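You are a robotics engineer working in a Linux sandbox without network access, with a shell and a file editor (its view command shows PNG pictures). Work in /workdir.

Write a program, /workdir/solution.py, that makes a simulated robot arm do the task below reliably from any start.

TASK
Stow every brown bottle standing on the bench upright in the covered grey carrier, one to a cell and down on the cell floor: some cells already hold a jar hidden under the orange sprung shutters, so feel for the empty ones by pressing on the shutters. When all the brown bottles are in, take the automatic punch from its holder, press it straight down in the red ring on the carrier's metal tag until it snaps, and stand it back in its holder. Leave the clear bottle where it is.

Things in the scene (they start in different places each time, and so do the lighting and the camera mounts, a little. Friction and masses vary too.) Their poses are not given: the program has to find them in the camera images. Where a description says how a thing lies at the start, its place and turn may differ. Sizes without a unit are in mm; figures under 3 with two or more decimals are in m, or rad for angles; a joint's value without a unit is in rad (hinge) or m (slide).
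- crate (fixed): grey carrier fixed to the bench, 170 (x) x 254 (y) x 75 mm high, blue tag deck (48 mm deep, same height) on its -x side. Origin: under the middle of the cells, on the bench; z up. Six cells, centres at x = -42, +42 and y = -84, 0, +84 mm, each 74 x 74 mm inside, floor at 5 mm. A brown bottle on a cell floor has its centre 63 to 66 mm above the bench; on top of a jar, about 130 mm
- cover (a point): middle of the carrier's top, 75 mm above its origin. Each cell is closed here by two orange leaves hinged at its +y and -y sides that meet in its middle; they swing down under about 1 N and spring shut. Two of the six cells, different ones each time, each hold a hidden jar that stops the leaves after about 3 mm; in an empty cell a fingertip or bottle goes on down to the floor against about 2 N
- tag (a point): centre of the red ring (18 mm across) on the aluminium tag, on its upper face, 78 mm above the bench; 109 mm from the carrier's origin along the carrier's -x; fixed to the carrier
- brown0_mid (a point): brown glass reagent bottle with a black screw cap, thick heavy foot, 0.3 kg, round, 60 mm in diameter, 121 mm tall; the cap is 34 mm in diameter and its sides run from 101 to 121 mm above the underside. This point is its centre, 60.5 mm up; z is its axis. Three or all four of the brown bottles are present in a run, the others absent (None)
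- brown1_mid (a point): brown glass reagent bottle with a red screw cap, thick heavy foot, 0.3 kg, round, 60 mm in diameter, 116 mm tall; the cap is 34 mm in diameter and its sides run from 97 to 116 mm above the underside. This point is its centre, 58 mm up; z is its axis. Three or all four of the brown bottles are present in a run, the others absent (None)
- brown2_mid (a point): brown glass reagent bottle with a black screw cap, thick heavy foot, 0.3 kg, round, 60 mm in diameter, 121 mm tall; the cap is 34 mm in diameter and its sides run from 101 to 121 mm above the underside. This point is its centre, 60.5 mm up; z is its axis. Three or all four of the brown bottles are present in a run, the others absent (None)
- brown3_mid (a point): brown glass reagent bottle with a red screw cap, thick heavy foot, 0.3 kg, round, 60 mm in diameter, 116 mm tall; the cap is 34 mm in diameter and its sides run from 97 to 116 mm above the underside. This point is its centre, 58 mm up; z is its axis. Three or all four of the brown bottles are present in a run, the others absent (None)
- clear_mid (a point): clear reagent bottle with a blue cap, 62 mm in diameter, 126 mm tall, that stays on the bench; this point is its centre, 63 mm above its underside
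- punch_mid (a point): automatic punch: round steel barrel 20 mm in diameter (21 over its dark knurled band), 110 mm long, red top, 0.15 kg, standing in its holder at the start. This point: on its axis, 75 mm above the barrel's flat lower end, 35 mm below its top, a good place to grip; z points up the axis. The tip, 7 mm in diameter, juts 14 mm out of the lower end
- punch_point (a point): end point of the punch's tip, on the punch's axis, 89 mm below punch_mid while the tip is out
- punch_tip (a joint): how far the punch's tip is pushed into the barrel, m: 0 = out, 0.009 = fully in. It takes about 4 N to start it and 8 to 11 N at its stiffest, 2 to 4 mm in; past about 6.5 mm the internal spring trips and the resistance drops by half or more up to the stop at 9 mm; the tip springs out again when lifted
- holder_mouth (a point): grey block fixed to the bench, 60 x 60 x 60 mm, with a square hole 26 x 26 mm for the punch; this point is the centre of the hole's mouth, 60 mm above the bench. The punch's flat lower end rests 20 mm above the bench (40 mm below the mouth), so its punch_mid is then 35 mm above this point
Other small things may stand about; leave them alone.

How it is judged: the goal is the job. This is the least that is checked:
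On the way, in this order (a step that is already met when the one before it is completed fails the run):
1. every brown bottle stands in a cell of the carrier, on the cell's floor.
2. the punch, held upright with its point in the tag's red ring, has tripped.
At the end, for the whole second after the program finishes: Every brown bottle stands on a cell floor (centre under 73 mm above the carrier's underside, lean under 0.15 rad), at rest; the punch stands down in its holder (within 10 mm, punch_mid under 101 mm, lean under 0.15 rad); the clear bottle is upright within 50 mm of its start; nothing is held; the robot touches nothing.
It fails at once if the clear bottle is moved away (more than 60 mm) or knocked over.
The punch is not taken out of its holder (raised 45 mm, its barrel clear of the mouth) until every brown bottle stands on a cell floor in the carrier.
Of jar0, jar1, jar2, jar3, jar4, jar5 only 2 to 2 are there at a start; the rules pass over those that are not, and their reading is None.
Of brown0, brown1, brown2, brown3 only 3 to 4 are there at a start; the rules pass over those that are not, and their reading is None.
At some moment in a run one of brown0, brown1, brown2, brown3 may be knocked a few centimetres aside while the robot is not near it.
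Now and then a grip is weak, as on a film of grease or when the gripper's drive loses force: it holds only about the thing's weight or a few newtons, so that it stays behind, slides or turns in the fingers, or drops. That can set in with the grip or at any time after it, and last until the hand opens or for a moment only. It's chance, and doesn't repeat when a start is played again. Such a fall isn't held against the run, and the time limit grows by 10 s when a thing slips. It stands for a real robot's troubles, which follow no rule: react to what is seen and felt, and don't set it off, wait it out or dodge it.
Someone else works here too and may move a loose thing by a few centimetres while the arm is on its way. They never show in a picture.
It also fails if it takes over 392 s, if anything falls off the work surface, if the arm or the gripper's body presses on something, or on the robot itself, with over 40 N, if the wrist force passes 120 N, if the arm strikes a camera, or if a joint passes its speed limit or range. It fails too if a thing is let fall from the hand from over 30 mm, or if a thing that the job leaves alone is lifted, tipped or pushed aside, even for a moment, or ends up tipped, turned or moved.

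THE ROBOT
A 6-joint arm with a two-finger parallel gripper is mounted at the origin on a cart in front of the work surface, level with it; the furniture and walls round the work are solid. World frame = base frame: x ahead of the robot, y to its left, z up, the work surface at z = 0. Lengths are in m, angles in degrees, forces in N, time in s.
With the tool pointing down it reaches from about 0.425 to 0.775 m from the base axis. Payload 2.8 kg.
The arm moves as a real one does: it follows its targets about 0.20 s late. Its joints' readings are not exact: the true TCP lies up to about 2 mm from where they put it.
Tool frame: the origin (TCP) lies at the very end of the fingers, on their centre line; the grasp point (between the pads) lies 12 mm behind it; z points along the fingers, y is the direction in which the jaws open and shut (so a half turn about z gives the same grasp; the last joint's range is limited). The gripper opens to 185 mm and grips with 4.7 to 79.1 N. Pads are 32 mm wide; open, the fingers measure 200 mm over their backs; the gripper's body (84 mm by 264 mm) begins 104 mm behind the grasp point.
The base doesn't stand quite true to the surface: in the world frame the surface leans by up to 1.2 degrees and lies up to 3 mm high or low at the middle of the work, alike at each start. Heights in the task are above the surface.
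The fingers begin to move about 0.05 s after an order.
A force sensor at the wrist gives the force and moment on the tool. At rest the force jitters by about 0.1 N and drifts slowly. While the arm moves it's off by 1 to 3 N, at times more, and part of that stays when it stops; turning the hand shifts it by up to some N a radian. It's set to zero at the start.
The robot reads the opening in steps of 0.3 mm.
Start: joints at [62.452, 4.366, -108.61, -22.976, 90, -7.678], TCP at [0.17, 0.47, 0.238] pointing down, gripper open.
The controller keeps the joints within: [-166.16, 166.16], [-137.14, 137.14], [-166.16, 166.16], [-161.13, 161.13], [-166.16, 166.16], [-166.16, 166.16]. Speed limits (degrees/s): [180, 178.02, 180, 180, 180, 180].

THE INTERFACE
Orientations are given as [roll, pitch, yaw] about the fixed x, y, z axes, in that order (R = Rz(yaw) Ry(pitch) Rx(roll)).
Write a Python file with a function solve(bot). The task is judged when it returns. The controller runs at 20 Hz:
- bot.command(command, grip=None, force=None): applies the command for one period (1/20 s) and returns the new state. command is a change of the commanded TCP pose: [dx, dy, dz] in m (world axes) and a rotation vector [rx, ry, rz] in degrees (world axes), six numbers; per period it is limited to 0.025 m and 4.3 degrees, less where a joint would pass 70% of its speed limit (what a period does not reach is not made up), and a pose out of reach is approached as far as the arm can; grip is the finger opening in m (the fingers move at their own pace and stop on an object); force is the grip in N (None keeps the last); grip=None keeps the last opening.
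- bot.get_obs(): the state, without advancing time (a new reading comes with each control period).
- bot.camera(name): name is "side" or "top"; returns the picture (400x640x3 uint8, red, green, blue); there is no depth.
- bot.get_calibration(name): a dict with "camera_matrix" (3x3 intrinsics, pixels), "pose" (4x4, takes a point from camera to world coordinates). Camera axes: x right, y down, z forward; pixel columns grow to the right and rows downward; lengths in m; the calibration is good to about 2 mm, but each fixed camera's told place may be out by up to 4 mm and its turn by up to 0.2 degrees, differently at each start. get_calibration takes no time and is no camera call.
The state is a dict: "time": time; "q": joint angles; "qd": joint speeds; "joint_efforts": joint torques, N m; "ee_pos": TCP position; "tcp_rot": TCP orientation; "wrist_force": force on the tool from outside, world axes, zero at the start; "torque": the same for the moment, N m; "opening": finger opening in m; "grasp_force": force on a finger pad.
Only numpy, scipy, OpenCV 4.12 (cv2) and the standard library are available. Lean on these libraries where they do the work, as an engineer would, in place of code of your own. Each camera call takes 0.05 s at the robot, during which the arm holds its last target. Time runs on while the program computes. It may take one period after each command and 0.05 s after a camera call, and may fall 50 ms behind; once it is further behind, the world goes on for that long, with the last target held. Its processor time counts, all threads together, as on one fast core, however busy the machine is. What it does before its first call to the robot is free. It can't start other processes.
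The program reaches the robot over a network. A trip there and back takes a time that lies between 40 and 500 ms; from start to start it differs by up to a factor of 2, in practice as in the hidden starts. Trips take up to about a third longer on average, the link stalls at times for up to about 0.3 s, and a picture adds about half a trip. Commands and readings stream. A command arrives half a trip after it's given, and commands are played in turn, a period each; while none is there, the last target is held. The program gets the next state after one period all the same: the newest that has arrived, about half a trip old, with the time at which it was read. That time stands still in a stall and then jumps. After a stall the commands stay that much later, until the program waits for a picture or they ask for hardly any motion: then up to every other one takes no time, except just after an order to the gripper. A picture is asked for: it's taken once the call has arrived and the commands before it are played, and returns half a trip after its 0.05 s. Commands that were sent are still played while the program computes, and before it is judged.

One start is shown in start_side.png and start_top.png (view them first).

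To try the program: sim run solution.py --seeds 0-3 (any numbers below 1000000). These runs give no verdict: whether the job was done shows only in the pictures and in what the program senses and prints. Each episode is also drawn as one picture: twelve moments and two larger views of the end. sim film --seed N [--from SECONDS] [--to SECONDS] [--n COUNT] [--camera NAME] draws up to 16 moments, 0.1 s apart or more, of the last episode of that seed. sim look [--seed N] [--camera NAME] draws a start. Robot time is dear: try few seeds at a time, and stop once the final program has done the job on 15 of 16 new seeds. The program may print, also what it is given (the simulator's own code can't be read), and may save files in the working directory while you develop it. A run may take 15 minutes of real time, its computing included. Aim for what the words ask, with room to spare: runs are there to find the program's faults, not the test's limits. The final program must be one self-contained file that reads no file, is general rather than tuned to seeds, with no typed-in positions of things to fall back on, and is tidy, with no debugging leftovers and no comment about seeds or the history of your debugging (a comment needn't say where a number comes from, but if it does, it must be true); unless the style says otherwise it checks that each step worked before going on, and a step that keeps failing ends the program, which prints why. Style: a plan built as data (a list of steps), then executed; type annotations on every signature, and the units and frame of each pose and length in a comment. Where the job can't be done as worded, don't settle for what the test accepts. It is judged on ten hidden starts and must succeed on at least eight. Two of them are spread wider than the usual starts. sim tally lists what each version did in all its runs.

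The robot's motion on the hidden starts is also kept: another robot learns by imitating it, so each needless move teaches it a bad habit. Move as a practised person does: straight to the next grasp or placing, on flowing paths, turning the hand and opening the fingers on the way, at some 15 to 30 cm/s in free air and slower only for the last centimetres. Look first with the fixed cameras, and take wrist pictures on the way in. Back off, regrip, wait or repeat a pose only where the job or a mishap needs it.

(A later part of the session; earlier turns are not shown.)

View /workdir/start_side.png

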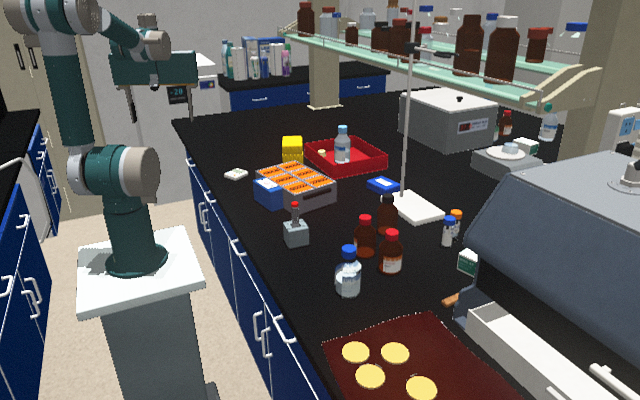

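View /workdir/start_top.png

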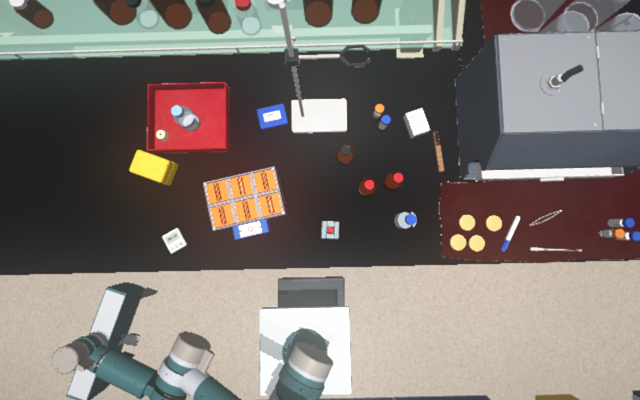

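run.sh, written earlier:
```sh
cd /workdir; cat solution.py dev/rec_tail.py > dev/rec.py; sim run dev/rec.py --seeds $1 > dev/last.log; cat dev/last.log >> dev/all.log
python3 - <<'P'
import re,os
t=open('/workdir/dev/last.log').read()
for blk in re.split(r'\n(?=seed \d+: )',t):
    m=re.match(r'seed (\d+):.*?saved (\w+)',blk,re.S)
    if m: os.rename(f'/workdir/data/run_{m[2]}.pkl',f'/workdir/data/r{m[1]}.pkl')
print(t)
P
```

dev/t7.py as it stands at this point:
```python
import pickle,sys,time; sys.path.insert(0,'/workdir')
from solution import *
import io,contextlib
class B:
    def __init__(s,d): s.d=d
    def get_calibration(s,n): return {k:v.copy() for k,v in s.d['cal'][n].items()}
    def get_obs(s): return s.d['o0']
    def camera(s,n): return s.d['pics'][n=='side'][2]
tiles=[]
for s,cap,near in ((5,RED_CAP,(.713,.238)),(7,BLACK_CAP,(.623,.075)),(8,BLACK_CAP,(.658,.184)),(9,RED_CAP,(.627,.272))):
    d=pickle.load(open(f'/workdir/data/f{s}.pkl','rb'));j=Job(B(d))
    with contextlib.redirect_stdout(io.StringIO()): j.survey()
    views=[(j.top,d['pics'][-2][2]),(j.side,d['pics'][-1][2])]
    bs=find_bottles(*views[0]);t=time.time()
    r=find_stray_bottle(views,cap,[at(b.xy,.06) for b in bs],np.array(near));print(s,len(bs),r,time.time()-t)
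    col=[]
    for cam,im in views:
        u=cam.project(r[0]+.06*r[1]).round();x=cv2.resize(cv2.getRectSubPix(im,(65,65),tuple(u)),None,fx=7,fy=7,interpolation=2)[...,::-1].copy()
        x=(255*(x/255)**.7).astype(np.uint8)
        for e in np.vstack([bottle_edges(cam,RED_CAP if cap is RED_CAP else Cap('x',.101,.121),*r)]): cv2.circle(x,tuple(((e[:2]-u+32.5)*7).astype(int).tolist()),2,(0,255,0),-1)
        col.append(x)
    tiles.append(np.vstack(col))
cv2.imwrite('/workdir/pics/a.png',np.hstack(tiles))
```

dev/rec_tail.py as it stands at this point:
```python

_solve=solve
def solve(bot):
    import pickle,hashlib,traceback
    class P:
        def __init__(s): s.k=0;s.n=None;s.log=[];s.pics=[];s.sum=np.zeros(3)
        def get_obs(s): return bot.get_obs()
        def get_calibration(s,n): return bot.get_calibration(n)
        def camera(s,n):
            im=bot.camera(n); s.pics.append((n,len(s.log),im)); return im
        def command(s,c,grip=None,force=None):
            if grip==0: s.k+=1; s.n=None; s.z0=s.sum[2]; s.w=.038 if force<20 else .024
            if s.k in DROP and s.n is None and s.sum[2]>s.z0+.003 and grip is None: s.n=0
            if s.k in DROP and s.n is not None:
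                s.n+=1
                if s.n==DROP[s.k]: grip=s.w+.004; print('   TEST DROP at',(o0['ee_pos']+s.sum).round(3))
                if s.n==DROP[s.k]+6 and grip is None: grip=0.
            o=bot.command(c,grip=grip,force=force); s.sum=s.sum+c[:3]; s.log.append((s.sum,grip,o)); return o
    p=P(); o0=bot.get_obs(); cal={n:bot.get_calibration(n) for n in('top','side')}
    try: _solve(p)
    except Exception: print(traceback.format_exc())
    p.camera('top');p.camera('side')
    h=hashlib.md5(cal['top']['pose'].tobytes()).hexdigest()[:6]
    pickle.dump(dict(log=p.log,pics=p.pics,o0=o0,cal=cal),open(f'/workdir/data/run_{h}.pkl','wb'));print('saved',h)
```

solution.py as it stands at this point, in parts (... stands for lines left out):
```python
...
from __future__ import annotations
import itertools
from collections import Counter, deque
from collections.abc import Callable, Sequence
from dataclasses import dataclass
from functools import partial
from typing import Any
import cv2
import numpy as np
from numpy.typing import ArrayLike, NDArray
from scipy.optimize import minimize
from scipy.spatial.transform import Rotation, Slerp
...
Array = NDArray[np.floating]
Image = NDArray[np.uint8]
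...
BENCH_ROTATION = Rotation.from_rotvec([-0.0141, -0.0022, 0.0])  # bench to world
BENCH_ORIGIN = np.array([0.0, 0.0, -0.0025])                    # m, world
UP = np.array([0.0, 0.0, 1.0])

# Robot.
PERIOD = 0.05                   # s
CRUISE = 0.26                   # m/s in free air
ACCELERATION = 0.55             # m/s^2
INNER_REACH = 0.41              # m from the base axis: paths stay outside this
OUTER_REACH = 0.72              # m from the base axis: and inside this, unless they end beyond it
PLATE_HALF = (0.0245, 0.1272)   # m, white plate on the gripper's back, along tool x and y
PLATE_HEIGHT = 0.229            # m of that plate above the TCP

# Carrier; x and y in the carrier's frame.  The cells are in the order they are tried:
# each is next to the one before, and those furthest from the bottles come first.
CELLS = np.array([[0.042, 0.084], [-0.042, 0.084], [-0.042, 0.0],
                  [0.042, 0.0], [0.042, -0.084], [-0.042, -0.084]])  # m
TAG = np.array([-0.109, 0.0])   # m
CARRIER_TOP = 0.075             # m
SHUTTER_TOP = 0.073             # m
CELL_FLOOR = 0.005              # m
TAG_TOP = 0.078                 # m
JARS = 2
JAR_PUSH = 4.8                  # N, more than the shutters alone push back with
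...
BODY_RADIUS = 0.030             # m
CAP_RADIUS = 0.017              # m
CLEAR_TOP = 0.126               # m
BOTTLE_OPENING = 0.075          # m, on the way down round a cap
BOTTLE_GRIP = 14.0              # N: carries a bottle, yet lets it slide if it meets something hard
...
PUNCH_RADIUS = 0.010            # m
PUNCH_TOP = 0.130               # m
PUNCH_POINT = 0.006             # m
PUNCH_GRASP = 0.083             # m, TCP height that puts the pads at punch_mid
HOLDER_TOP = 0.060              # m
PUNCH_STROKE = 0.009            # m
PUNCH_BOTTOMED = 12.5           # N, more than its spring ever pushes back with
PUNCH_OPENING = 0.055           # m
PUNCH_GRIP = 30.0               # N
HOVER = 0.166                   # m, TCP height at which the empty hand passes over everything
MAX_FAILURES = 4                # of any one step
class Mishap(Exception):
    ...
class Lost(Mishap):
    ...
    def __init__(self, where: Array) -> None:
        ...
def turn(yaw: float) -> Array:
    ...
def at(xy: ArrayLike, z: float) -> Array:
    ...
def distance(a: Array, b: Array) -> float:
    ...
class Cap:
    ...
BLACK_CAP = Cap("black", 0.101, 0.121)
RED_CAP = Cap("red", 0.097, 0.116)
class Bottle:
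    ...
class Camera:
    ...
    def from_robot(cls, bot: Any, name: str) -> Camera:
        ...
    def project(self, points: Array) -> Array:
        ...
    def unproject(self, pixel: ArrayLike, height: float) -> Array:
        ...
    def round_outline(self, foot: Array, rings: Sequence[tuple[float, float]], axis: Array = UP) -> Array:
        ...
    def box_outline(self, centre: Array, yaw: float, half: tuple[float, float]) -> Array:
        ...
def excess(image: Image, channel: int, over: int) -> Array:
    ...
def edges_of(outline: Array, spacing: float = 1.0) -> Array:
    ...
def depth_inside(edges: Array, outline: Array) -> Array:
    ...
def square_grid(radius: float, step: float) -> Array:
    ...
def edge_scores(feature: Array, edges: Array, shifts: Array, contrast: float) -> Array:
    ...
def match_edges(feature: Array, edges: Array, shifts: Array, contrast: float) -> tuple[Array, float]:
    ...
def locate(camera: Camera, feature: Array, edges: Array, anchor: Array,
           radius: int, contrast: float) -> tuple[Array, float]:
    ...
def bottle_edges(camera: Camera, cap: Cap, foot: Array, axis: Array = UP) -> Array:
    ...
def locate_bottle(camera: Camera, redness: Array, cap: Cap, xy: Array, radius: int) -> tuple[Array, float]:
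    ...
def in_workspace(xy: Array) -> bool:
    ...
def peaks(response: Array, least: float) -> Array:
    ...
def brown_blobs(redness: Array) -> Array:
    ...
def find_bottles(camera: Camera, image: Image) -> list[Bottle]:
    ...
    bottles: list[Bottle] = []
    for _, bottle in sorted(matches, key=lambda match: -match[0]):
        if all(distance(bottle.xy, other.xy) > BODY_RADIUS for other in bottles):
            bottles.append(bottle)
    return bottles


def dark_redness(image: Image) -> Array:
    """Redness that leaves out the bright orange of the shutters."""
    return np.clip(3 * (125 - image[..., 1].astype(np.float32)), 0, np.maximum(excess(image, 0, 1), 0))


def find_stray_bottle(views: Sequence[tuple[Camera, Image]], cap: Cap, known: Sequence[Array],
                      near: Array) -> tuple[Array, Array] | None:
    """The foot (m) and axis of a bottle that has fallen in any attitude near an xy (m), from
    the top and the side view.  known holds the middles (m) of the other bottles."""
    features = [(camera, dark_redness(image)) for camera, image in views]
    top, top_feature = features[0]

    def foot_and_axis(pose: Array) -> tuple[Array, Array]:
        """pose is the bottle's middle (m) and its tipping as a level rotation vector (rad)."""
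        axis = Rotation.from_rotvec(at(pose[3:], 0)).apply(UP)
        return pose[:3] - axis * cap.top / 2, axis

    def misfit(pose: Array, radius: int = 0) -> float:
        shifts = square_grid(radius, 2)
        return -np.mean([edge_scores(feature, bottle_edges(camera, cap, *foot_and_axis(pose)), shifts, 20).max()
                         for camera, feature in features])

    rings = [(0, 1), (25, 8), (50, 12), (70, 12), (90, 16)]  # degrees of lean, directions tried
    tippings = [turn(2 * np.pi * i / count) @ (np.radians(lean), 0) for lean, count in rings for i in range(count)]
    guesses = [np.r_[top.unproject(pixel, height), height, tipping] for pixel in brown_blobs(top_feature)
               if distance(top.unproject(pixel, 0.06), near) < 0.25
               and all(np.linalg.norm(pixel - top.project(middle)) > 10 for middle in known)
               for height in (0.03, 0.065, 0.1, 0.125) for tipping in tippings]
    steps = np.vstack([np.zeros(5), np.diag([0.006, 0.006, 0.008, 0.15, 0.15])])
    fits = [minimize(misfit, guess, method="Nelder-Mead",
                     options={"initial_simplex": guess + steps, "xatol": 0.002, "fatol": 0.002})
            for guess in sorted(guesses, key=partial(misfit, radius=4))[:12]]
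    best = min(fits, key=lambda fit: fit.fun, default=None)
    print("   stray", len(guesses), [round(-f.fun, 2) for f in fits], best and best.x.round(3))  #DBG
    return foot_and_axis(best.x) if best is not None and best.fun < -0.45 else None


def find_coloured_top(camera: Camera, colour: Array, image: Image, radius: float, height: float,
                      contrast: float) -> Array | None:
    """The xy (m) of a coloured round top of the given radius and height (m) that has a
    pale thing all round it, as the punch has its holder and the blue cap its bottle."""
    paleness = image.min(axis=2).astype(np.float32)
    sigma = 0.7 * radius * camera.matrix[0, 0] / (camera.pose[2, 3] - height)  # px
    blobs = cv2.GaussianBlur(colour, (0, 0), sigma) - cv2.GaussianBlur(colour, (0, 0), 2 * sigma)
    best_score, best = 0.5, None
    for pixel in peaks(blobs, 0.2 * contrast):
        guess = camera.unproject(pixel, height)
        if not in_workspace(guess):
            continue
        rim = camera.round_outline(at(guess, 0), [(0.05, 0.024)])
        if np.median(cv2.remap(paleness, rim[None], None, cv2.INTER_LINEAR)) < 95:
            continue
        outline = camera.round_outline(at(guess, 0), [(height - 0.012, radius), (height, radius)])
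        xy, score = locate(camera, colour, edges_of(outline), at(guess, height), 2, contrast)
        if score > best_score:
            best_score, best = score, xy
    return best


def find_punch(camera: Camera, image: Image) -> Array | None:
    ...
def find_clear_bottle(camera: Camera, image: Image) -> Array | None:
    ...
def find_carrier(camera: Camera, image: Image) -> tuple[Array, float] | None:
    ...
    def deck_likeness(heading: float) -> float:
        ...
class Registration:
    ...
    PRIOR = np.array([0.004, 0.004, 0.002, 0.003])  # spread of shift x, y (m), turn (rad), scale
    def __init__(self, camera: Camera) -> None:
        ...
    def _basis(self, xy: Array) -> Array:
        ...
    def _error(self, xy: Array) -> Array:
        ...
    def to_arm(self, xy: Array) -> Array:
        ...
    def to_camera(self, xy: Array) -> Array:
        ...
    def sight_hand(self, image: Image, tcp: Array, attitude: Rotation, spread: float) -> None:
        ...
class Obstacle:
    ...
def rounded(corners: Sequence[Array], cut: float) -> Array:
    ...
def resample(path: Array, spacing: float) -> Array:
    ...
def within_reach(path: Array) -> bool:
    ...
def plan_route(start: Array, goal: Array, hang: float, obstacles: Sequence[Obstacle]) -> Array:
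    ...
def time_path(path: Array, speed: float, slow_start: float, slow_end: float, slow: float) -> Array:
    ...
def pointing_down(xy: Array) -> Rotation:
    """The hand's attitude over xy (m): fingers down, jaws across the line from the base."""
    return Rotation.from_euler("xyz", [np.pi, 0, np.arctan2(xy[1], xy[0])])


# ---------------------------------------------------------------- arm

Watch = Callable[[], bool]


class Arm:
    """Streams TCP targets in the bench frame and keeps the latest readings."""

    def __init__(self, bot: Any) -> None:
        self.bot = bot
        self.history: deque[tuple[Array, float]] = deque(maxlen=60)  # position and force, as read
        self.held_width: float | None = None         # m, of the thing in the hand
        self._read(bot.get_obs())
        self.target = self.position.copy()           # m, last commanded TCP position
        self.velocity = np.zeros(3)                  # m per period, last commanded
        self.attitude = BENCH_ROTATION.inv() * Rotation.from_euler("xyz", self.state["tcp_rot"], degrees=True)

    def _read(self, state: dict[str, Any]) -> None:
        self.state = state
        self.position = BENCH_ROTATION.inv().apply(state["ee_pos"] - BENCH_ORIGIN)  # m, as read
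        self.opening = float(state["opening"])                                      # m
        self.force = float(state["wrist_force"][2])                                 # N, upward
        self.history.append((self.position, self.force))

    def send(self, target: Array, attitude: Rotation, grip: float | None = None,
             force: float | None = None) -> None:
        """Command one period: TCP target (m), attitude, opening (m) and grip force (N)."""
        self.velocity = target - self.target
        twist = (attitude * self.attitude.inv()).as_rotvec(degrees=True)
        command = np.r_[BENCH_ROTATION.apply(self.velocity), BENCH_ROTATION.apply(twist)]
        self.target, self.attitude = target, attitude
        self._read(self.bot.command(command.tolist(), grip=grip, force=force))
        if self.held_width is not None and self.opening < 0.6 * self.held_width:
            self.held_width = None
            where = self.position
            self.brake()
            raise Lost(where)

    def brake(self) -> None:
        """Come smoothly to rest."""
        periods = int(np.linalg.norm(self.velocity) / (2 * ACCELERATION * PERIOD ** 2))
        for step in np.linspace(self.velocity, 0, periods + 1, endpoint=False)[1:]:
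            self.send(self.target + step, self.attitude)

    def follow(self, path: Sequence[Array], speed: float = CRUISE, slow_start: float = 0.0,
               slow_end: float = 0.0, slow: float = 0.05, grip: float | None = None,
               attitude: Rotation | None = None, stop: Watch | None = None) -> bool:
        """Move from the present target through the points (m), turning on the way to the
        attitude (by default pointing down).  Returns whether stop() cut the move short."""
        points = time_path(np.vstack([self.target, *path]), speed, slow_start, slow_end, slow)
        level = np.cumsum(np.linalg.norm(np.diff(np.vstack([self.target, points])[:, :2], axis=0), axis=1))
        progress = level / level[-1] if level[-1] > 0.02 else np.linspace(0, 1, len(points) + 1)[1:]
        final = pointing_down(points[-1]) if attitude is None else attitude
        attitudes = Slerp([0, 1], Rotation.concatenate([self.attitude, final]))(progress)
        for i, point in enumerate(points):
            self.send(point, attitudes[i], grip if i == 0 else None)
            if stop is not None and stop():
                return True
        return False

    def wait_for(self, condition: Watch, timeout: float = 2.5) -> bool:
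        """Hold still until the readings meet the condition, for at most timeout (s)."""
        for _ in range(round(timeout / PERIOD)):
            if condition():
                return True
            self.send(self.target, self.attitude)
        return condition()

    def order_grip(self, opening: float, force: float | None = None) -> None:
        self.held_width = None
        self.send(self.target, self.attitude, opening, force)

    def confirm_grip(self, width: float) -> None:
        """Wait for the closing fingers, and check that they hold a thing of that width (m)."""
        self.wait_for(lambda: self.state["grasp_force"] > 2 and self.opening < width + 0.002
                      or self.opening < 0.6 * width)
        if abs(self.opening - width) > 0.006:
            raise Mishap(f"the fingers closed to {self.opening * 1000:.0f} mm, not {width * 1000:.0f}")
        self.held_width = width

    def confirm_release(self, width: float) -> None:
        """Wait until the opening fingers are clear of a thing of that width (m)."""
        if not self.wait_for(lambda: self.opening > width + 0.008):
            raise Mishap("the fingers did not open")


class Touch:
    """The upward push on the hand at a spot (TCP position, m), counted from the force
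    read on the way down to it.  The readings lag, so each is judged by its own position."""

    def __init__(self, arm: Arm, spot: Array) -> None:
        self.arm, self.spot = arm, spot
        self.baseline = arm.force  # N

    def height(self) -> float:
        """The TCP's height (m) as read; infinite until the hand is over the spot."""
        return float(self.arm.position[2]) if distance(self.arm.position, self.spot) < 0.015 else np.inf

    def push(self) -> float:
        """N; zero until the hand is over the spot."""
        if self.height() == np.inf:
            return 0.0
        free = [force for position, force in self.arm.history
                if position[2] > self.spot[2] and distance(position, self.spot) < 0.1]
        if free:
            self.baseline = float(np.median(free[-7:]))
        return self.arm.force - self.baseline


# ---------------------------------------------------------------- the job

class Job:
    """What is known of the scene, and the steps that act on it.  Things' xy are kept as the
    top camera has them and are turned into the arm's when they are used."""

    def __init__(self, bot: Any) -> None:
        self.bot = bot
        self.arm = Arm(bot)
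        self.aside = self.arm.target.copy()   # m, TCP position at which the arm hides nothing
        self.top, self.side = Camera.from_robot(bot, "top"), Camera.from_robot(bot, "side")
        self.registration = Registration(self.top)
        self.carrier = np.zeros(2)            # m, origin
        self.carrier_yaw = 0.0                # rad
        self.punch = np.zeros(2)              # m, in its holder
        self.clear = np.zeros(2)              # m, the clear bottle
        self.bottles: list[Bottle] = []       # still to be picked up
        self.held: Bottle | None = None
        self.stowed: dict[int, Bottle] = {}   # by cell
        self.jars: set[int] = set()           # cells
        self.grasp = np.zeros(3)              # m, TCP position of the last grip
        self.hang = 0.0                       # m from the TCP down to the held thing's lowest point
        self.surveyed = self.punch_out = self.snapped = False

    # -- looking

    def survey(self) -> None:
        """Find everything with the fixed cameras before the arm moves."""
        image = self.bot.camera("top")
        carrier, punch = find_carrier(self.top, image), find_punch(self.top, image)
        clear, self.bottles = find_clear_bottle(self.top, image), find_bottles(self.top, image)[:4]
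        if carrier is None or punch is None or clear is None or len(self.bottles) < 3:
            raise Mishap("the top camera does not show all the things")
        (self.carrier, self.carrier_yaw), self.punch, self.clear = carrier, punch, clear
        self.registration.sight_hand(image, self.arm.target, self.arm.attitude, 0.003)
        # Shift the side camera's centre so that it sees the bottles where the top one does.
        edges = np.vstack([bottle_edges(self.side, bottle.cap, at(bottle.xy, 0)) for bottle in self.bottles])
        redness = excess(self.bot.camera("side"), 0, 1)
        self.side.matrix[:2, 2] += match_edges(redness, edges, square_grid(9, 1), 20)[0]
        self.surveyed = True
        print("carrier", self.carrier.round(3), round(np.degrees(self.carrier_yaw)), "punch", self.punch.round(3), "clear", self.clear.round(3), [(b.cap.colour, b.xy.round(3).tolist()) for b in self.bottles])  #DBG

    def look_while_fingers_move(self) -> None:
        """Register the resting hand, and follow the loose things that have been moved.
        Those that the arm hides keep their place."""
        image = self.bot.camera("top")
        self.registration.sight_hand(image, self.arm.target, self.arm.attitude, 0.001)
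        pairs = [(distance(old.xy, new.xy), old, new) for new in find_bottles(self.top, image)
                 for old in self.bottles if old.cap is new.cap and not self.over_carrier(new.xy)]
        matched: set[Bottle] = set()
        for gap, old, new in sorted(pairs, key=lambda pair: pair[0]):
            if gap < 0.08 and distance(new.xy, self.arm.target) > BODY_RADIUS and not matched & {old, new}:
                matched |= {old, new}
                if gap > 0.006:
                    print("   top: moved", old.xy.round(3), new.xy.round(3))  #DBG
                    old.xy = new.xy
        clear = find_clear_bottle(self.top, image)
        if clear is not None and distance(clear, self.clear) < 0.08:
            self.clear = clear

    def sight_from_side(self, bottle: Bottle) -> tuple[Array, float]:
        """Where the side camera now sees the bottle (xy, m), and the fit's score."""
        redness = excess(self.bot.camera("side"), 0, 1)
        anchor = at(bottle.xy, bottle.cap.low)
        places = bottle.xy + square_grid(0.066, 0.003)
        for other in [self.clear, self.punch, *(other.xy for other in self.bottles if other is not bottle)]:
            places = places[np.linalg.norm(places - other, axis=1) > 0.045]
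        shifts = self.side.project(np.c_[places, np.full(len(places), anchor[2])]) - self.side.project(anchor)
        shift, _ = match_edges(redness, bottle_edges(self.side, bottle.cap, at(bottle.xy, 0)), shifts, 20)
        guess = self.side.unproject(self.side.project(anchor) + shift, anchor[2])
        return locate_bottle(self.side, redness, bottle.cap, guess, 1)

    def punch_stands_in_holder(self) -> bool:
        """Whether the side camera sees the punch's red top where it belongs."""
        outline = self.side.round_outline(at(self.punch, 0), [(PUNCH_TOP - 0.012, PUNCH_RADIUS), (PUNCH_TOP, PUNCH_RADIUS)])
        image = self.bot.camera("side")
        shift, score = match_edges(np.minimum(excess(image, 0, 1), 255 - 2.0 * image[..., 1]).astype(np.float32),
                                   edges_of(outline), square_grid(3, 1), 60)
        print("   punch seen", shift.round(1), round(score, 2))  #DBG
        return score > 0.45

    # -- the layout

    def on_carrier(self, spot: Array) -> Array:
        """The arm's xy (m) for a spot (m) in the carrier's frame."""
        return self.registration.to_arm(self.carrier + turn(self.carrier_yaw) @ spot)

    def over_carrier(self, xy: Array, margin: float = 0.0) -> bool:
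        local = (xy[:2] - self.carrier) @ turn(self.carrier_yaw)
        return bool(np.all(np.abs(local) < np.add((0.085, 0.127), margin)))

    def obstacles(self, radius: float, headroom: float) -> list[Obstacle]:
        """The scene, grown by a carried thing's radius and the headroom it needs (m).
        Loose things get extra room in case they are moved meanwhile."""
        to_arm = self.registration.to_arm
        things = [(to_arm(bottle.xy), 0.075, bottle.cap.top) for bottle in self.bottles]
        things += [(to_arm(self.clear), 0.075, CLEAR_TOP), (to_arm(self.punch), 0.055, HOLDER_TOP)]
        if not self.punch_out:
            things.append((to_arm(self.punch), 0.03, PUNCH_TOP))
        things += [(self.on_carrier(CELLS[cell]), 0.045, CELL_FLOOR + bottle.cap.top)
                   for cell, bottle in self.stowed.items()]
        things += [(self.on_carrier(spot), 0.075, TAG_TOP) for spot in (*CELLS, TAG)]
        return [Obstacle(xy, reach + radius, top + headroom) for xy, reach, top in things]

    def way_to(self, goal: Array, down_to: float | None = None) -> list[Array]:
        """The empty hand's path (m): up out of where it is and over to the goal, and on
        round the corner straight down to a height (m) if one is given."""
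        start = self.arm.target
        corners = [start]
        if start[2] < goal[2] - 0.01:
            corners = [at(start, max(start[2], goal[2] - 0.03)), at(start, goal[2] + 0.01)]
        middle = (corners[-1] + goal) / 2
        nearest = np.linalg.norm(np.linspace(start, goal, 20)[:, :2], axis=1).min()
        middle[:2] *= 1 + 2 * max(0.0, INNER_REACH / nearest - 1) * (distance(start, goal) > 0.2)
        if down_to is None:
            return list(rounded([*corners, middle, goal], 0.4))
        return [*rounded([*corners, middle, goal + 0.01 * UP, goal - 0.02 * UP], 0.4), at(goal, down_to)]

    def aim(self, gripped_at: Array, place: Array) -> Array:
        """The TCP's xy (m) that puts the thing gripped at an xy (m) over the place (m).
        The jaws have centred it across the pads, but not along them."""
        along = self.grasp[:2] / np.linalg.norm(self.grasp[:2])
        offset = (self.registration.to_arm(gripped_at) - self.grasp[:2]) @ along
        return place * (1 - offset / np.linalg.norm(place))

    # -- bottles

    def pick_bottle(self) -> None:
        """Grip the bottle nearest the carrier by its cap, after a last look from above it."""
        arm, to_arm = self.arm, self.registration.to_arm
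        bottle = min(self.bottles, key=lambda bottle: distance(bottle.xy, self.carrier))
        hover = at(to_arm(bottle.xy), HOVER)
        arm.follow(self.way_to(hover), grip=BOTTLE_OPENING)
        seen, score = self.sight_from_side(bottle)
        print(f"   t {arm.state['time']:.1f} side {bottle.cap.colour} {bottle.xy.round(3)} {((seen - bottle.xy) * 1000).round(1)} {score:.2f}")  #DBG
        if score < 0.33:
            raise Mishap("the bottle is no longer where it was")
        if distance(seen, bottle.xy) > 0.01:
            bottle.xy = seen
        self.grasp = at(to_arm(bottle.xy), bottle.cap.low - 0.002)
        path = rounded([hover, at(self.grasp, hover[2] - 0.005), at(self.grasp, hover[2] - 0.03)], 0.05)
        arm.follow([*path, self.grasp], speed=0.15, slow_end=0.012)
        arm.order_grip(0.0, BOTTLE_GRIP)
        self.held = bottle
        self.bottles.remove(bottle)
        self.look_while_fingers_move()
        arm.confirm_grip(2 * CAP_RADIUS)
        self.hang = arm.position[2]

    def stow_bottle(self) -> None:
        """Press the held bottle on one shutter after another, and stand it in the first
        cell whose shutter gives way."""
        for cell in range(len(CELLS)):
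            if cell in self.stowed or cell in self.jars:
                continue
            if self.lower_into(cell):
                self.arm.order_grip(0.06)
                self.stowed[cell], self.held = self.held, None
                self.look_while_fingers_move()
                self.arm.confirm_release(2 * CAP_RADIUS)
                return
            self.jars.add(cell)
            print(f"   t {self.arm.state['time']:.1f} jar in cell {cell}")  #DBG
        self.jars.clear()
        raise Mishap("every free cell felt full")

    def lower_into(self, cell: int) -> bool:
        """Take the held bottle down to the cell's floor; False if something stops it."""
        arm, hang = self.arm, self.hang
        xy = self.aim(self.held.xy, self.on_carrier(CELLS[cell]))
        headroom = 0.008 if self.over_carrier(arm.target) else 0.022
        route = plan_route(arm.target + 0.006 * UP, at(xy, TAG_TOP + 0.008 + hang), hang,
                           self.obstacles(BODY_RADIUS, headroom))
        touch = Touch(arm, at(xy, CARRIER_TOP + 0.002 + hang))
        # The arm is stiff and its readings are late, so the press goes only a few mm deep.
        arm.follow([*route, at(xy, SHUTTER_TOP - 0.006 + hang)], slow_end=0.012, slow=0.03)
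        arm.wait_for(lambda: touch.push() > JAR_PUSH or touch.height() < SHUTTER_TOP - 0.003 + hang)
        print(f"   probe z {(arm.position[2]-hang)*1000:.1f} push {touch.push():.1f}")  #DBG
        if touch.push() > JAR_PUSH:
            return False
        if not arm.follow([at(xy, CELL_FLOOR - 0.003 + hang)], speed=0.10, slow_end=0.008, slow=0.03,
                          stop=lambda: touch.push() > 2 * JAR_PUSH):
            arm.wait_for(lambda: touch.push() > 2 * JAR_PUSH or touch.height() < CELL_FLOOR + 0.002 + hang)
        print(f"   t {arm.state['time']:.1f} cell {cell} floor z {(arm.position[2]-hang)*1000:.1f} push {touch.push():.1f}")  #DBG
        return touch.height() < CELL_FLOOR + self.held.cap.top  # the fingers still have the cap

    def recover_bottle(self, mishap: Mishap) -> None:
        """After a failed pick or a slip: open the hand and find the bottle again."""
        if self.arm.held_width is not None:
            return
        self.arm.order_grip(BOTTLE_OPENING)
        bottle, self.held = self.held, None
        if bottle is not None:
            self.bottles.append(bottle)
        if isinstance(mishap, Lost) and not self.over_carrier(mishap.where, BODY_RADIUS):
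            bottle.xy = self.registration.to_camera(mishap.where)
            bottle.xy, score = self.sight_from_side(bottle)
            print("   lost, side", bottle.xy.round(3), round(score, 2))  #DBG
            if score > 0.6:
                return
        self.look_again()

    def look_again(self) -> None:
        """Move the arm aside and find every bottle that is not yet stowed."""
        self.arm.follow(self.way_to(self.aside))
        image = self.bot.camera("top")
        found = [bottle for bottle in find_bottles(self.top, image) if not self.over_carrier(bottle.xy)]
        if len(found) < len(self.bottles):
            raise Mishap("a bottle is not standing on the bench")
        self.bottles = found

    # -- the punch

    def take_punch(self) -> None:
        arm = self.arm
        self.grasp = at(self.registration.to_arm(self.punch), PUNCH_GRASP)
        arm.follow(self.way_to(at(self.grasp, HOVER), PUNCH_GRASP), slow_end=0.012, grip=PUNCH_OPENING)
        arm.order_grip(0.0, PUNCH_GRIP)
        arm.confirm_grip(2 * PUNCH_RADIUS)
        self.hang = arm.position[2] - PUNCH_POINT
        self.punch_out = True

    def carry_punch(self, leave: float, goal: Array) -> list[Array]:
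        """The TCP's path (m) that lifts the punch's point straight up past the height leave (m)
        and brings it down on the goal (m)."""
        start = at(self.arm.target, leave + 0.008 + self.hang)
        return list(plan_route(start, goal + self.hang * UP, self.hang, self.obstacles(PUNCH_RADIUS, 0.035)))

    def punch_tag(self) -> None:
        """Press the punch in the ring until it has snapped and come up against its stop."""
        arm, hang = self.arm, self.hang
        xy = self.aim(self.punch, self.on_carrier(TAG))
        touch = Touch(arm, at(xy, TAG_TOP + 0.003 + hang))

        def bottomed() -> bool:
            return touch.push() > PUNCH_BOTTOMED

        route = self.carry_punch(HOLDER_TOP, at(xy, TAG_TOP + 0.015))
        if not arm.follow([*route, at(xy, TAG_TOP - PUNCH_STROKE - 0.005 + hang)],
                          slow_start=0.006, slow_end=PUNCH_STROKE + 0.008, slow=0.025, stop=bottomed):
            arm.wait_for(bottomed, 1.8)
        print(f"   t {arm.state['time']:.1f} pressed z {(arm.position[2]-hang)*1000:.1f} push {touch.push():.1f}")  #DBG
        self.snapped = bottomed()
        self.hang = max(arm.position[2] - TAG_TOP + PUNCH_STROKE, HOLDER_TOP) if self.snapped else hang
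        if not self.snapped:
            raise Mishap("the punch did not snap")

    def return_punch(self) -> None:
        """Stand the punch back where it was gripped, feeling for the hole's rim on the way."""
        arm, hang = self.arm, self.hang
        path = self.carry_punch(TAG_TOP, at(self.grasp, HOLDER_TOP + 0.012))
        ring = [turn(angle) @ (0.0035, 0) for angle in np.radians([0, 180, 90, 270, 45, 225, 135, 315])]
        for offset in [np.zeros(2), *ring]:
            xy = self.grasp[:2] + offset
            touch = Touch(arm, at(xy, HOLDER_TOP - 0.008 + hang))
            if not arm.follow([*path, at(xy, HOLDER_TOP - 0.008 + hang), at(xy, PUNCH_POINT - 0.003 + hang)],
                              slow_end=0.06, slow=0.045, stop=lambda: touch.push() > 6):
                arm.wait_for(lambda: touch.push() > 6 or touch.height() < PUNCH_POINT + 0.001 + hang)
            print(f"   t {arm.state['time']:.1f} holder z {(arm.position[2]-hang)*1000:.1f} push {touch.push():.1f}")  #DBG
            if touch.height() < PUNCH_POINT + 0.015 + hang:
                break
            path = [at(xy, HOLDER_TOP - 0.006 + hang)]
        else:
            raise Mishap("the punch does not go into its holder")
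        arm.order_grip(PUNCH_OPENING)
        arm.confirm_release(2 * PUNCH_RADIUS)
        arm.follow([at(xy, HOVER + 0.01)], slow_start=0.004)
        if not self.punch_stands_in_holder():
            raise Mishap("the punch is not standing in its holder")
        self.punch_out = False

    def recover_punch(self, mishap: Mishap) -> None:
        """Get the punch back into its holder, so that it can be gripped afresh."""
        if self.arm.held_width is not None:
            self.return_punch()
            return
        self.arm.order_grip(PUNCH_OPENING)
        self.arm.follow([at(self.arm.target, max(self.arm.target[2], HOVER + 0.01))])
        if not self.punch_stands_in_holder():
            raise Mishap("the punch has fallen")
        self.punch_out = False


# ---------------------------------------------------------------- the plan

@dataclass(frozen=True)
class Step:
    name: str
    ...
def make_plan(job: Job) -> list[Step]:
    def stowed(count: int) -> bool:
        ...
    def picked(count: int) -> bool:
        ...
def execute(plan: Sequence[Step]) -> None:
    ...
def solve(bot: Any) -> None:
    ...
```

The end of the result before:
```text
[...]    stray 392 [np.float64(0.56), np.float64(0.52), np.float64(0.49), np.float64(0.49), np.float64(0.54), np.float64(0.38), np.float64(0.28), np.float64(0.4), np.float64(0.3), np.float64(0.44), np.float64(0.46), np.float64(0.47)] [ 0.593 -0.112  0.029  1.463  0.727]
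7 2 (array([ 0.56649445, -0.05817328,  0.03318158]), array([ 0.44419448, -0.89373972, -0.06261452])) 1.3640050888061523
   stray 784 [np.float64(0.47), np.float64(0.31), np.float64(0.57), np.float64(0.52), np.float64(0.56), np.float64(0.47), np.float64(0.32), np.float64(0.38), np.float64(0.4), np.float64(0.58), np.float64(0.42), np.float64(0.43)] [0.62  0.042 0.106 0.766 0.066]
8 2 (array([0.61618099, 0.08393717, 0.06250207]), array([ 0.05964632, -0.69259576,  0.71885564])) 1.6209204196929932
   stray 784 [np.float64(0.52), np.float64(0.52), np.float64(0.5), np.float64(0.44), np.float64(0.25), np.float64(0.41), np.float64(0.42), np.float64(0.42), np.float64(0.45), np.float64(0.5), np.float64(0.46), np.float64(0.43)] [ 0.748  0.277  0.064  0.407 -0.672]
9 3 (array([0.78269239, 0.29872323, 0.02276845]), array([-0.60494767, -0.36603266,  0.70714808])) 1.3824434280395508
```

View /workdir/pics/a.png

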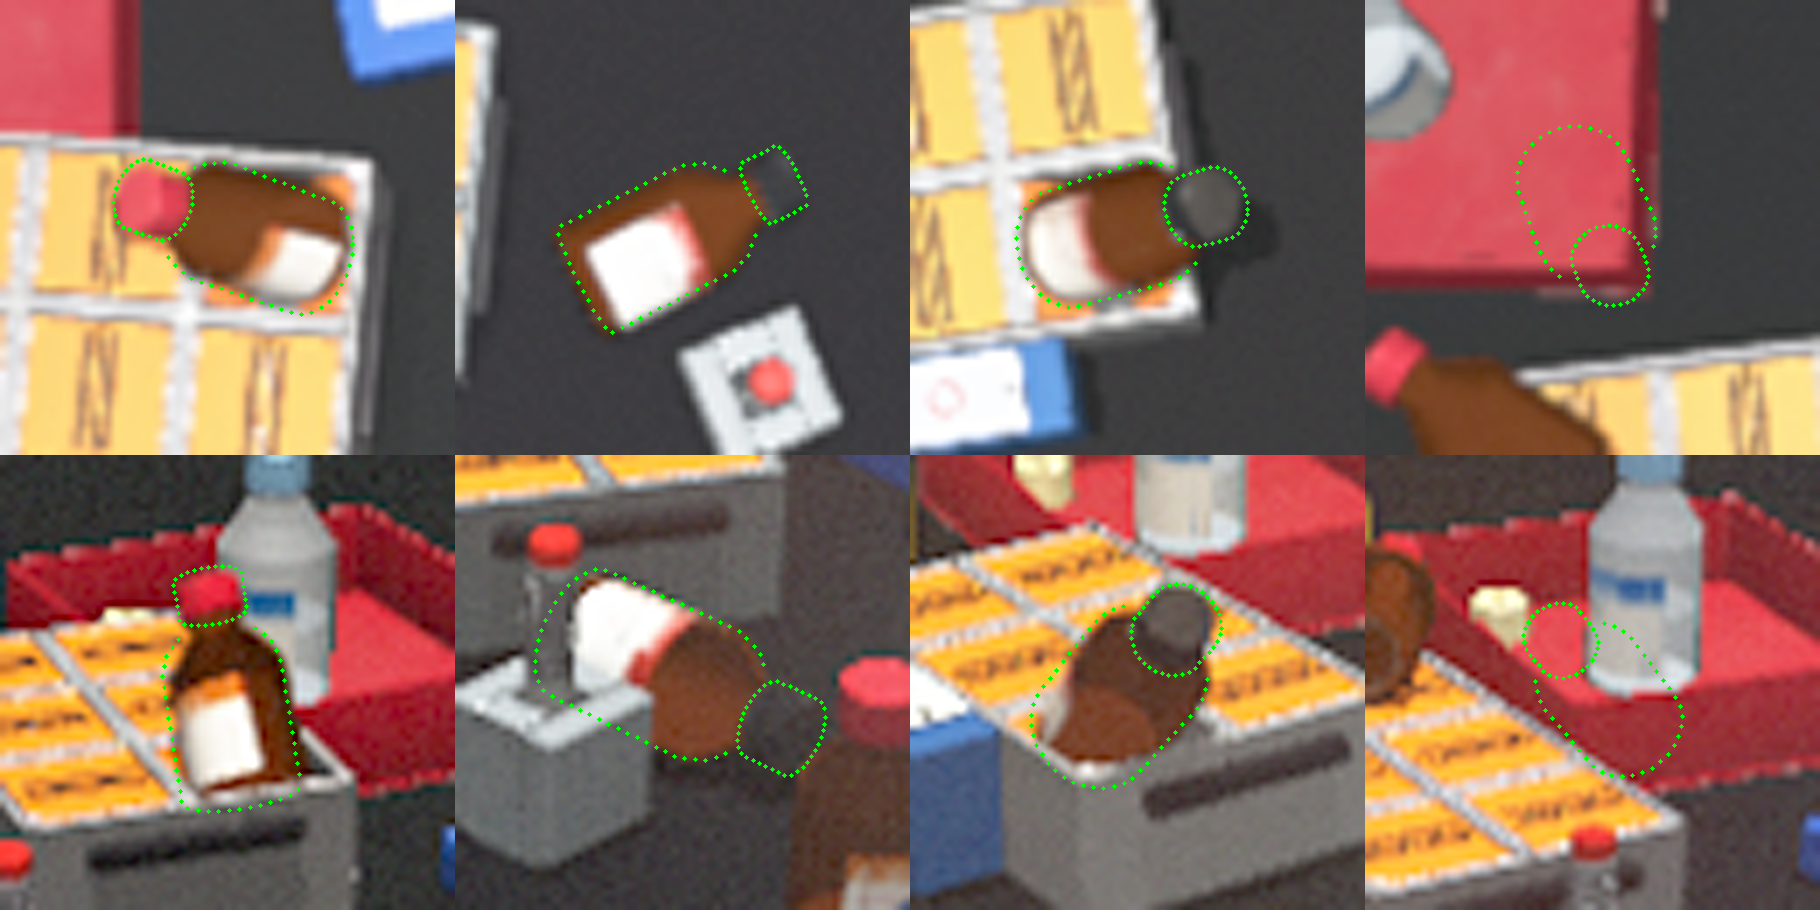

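```bash
cd /workdir; cat > dev/ed.py <<'E'
s=open('/workdir/solution.py').read()
def rep(a,b):
    global s
    assert s.count(a)>=1,a
    s=s.replace(a,b)
def between(a,b,new):
    global s
    i=s.index(a);j=s.index(b,i);s=s[:i]+new+s[j:]
def save(): open('/workdir/solution.py','w').write(s)
E
python3 - <<'E'
exec(open('/workdir/dev/ed.py').read())
between("def dark_redness","    def foot_and_axis",'''def new_redness(image: Image, before: Image) -> Array:
    """Redness where the picture has changed, leaving out the shutters' bright orange."""
    change = cv2.absdiff(cv2.blur(image, (3, 3)), cv2.blur(before, (3, 3))).max(axis=2)
    not_orange = 3 * (125 - image[..., 1].astype(np.float32))
    return np.maximum(np.minimum(excess(image, 0, 1), not_orange), 0) * (change > 12)


def find_stray_bottle(features: Sequence[tuple[Camera, Array]], cap: Cap, known: Sequence[Array],
                      near: Array) -> tuple[Array, Array] | None:
    """The foot (m) and axis of a bottle that has fallen in any attitude near an xy (m), from
    the top and then the side camera's redness.  known holds the other bottles' middles (m)."""
    top, top_feature = features[0]

''')
between("    steps = np.vstack([np.zeros(5)","def find_coloured_top",'''    if not guesses:
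        return None
    steps = np.vstack([np.zeros(5), np.diag([0.006, 0.006, 0.008, 0.15, 0.15])])
    for keep, radius in ((16, 4), (6, 0), (2, 0)):
        guesses = [minimize(misfit, guess, method="Nelder-Mead",
                            options={"initial_simplex": guess + steps, "xatol": 0.002, "fatol": 0.002}).x
                   for guess in sorted(guesses, key=partial(misfit, radius=radius))[:keep]]
    best = min(guesses, key=misfit)
    print("   stray", round(misfit(best), 2), best.round(3))  #DBG
    return foot_and_axis(best) if misfit(best) < -0.42 else None


''')
rep('''        image = self.bot.camera("top")
        carrier, punch''','''        self.first_pictures = [self.bot.camera("top"), self.bot.camera("side")]
        image = self.first_pictures[0]
        carrier, punch''')
rep('''        redness = excess(self.bot.camera("side"), 0, 1)
        self.side.matrix''','''        redness = excess(self.first_pictures[1], 0, 1)
        self.side.matrix''')
rep("        self.carrier = np.zeros(2) ","        self.first_pictures: list[Image] = []  # top and side\n        self.carrier = np.zeros(2) ")
rep("square_grid(0.066, 0.003)","square_grid(0.081, 0.003)")
rep("if gap < 0.08 and","if gap < 0.1 and")
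rep('''speed=0.10, slow_end=0.008, slow=0.03,
''','''speed=0.09, slow_start=0.006, slow_end=0.006, slow=0.03,
''')
between("    def recover_bottle","    # -- the punch",'''    def recover_bottle(self, mishap: Mishap) -> None:
        """After a failed pick or a slip: open the hand and find the bottle again."""
        arm = self.arm
        if arm.held_width is not None:
            return
        arm.order_grip(BOTTLE_OPENING)
        bottle, self.held = self.held, None
        if bottle is None:
            bottle = self.next_bottle()
        else:
            self.bottles.append(bottle)
        where = mishap.where if isinstance(mishap, Lost) else arm.target
        if isinstance(mishap, Lost) and not self.over_carrier(where, BODY_RADIUS):
            if np.linalg.norm(where - self.grasp) < 0.04:
                return  # it has stayed behind
            seen, score = self.sight_from_side(bottle, where[:2])
            print("   lost, side", seen.round(3), round(score, 2))  #DBG
            if score > 0.6:
                bottle.xy = seen
                return
        for _ in range(MAX_FAILURES):
            try:
                self.look_again(bottle, where)
                return
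            except Mishap as setback:
                print(f"Could not get the bottle back: {setback}.")
                arm.order_grip(BOTTLE_OPENING)
        raise Mishap("a fallen bottle cannot be got back")

    def look_again(self, missing: Bottle, near: Array) -> None:
        """Move the arm aside and find every bottle.  If one is not standing on the bench, it is
        looked for near a point (m), and stood up unless it has fallen right into a cell."""
        self.arm.follow(self.way_to(self.aside))
        pictures = [self.bot.camera("top"), self.bot.camera("side")]
        standing = [bottle for bottle in find_bottles(self.top, pictures[0]) if not self.over_carrier(bottle.xy)]
        if len(standing) >= len(self.bottles):
            self.bottles = standing
            return
        known = [at(xy, 0.06) for xy in [*(bottle.xy for bottle in standing),
                                         *(self.on_carrier(CELLS[cell]) for cell in self.stowed)]]
        features = [(camera, new_redness(now, before)) for camera, now, before
                    in zip((self.top, self.side), pictures, self.first_pictures)]
        stray = find_stray_bottle(features, missing.cap, known, near)
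        if stray is None:
            raise Mishap("the cameras do not show it")
        foot, axis = stray
        cap = foot + axis * missing.cap.top
        if self.over_carrier(cap) and axis[2] > 0.9 and abs(cap[2] - CELL_FLOOR - missing.cap.top) < 0.012:
            cell = min(range(len(CELLS)), key=lambda cell: distance(self.on_carrier(CELLS[cell]), cap))
            self.stowed[cell], self.bottles = missing, standing
            return
        taken = [self.clear, self.punch, *(bottle.xy for bottle in standing)]
        spots = [xy for xy in missing.xy + square_grid(0.16, 0.02)
                 if 0.45 < np.linalg.norm(xy) < 0.68 and xy[0] > 0.38 and not self.over_carrier(xy, 0.11)]
        missing.xy = min(spots, key=lambda xy: distance(xy, missing.xy)
                         + 10 * sum(max(0.0, 0.11 - distance(xy, other)) for other in taken))
        self.stand_up(missing, foot, axis)
        self.bottles = [*standing, missing]

    def stand_up(self, bottle: Bottle, foot: Array, axis: Array) -> None:
        """Lift a fallen bottle by its cap, so lightly held that it swings upright, and set it
        down at bottle.xy.  foot (m) and axis are how it lies."""
        arm, to_arm = self.arm, self.registration.to_arm
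        lean = np.arccos(axis[2])
        length = bottle.cap.top - 0.008  # from the foot to where it is held
        foot = at(to_arm(foot), foot[2])
        hold = foot + length * axis
        radial = np.arctan2(hold[1], hold[0])
        swing = Rotation.from_rotvec(np.cross(axis, UP) / max(np.sin(lean), 1e-6))  # 1 rad toward upright
        heading = np.arctan2(axis[1], axis[0]) if lean > 0.2 else radial
        yaw = radial + (heading - radial + np.pi / 2) % np.pi - np.pi / 2
        attitude = Rotation.from_euler("xyz", [np.pi, 0, yaw])  # the jaws' axis is the hinge
        grasp = at(hold, max(hold[2] - PAD_DEPTH, 0.012))
        touch = Touch(arm, grasp + 0.03 * UP)
        if arm.follow(self.way_to(at(grasp, self.aside[2]), grasp[2]), slow_end=0.04, slow=0.03, grip=0.056,
                      attitude=attitude, stop=lambda: touch.push() > 10):
            raise Mishap("the fingers met something on the way down")
        arm.order_grip(0.0, SWING_GRIP)
        arm.confirm_grip(2 * CAP_RADIUS)
        # Friction at the pads leaves some lean; tipping the hand takes that out.
        tipped = swing ** min(lean, SWING_LEFT) * attitude
        arc = [foot + length * (swing ** angle).apply(axis) + grasp - hold + 0.02 * angle * UP
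               for angle in np.linspace(0, 0.75 * lean, 8)]
        carry = max(CLEAR_TOP + 0.025 + length - PAD_DEPTH, arc[-1][2] + 0.03)
        arm.follow(rounded([*arc, at(arc[-1], carry)], 0.02), speed=0.08, attitude=tipped)
        arm.send(arm.target, tipped, force=BOTTLE_GRIP)
        place = at(to_arm(bottle.xy), length - 0.002) + tipped.apply(PAD_DEPTH * UP)
        touch = Touch(arm, place + 0.03 * UP)
        path = rounded([arm.target, at(place, carry), at(place, carry - 0.03)], 0.1)
        if not arm.follow([*path, place], slow_end=0.02, slow=0.02, attitude=tipped, stop=lambda: touch.push() > 6):
            arm.wait_for(lambda: touch.push() > 6 or touch.height() < place[2] + 0.002)
        print(f"   t {arm.state['time']:.1f} set down {(touch.height() - place[2]) * 1000:.1f} push {touch.push():.1f}")  #DBG
        arm.order_grip(BOTTLE_OPENING)
        arm.wait_for(lambda: arm.opening > BOTTLE_OPENING - 0.005)
        arm.follow([at(place, HOVER)], attitude=tipped)

''')
rep('''    def pick_bottle(self) -> None:
        """Grip the bottle nearest the carrier by its cap, after a last look from above it."""
        arm, to_arm = self.arm, self.registration.to_arm
        bottle = min(self.bottles, key=lambda bottle: distance(bottle.xy, self.carrier))
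''','''    def next_bottle(self) -> Bottle:
        """The one nearest the carrier, so that the others are not in its way."""
        return min(self.bottles, key=lambda bottle: distance(bottle.xy, self.carrier))

    def pick_bottle(self) -> None:
        """Grip the next bottle by its cap, after a last look from above it."""
        arm, to_arm = self.arm, self.registration.to_arm
        bottle = self.next_bottle()
''')
rep("self.sight_from_side(bottle)\n","self.sight_from_side(bottle, bottle.xy)\n")
between("    def sight_from_side","        for other in [self.clear",'''    def sight_from_side(self, bottle: Bottle, near: Array) -> tuple[Array, float]:
        """Where near an xy (m) the side camera now sees the bottle stand, and the fit's score."""
        redness = excess(self.bot.camera("side"), 0, 1)
        anchor = at(near, bottle.cap.low)
        places = near + square_grid(0.081, 0.003)
''')
rep("bottle_edges(self.side, bottle.cap, at(bottle.xy, 0)), shifts","bottle_edges(self.side, bottle.cap, at(near, 0)), shifts")
rep("PLATE_HALF =","PAD_DEPTH = 0.012               # m from the TCP back to the grasp point\nPLATE_HALF =")
rep("\n# Punch;","SWING_GRIP = 5.5                # N: lets a bottle held by its cap swing under its weight\nSWING_LEFT = 0.35               # rad of lean that it then keeps, roughly\n\n# Punch;")
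rep("at(xy, PUNCH_POINT - 0.003 + hang)","at(xy, PUNCH_POINT - 0.0015 + hang)")
save()
E
python3 - <<'E'
s=open('/workdir/dev/t7.py').read()
s=s.replace("find_stray_bottle(views,","find_stray_bottle([(c,new_redness(i,b)) for (c,i),b in zip(views,j.first_pictures)],")
open('/workdir/dev/t7.py','w').write(s)
s=open('/workdir/dev/rec_tail.py').read()
s=s.replace("if s.k in DROP and s.n is not None:","if grip and s.n is not None: s.n=999\n            if s.k in DROP and s.n is not None:")
open('/workdir/dev/rec_tail.py','w').write(s)
E
python3 dev/t7.py; for p in "5 1:24" "7 1:36" ; do bash dev/run.sh $p | grep -v "hand \|probe\|drawn\|saved\|1 run"; done
```

```text
   stray -0.76 [ 0.697  0.191  0.109 -0.64   0.12 ]
5 3 (array([0.69094653, 0.15617868, 0.06283149]), array([0.11210404, 0.59553492, 0.79546894])) 1.9669077396392822
   stray -0.57 [ 0.593 -0.114  0.03   1.462  0.827]
7 2 (array([ 0.56297255, -0.0614183 ,  0.0366694 ]), array([ 0.4895312 , -0.86519012, -0.10865199])) 2.5359115600585938
   stray -0.59 [0.62  0.042 0.106 0.771 0.077]
8 2 (array([0.61571973, 0.08391606, 0.0631978 ]), array([ 0.0693153 , -0.69610615,  0.71458492])) 2.5043530464172363
   stray -0.51 [ 0.62   0.294  0.107  0.74  -0.377]
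9 3 (array([0.63953961, 0.33236865, 0.06787465]), array([-0.33527979, -0.65760792,  0.67464011])) 1.8380765914916992
seed 5: ran (78.36 s, 1.92 s of it while the program computed)
  peaks (forces smoothed over 0.04 s; joint_speed as a share of its limit): {'wrist_N': 19.21, 'joint_speed': 0.38}; upsets: ['brown3 knocked at 66.1 s']
  printed:
    carrier [0.665 0.259] 354 punch [0.508 0.01 ] clear [ 0.462 -0.354] [('red', [0.702, -0.019]), ('red', [0.62, -0.34]), ('black', [0.53, -0.257]), ('black', [0.622, -0.19])]
       t 4.0 side red [ 0.702 -0.019] [-2.1 -2. ] 0.69
       TEST DROP at [0.708 0.155 0.212]
    Could not stow bottle 1: it slipped out of the fingers near [0.713 0.238 0.218].
       stray -0.77 [ 0.697  0.19   0.109 -0.657  0.123]
       t 23.5 set down 7.7 push 6.2
       t 25.0 side red [ 0.662 -0.019] [ 5.6 -2.5] 0.81
       t 31.5 cell 0 floor z 6.0 push 1.0
       t 34.9 side black [ 0.622 -0.19 ] [ 0.4 -0.7] 0.60
       t 40.6 jar in cell 1
       t 43.7 cell 2 floor z 7.0 push -0.2
       t 47.0 side black [ 0.53  -0.257] [ 1.6 -0.9] 0.46
       t 53.8 cell 3 floor z 5.6 push 0.4
       t 57.6 side red [ 0.62  -0.341] [-0.1  1.9] 0.84
       t 64.2 cell 4 floor z 9.0 push 9.9
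       t 71.1 pressed z 68.2 push 13.6
       t 74.7 holder z 6.8 push 7.6
       punch seen [-0.1 -0.2] 0.84
    The bottles are stowed, the tag is punched and the punch is back in its holder.

seed 7: ran (75.72 s, 2.33 s of it while the program computed)
  peaks (forces smoothed over 0.04 s; joint_speed as a share of its limit): {'wrist_N': 18.58, 'joint_speed': 0.26}; upsets: ['brown2 knocked at 40.8 s']
  printed:
    carrier [0.618 0.117] 353 punch [ 0.512 -0.147] clear [ 0.576 -0.371] [('red', [0.589, -0.276]), ('red', [0.385, -0.425]), ('black', [0.491, -0.251])]
       t 4.2 side black [ 0.491 -0.251] [ 1.7 -0.6] 0.51
       TEST DROP at [0.592 0.003 0.248]
    Could not stow bottle 1: it slipped out of the fingers near [0.623 0.075 0.237].
       stray -0.6 [ 0.593 -0.086  0.03   1.646  0.342]
    Could not get the bottle back: it slipped out of the fingers near [ 0.598 -0.116  0.106].
       t 30.9 side black [ 0.595 -0.107] [ 0.3 -2.5] 0.59
       t 35.6 jar in cell 0
       t 39.0 cell 1 floor z 6.8 push -0.5
       t 42.1 side red [ 0.589 -0.276] [-1.4 -1.4] 0.73
       t 47.2 jar in cell 2
       t 50.6 cell 3 floor z 5.8 push 0.7
       t 54.2 side red [ 0.385 -0.425] [-0.5  0.4] 0.81
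       t 61.3 cell 4 floor z 6.2 push -0.3
       t 68.2 pressed z 68.3 push 14.5
       t 72.0 holder z 6.6 push 7.7
       punch seen [1.  0.3] 0.75
    The bottles are stowed, the tag is punched and the punch is back in its holder.
```

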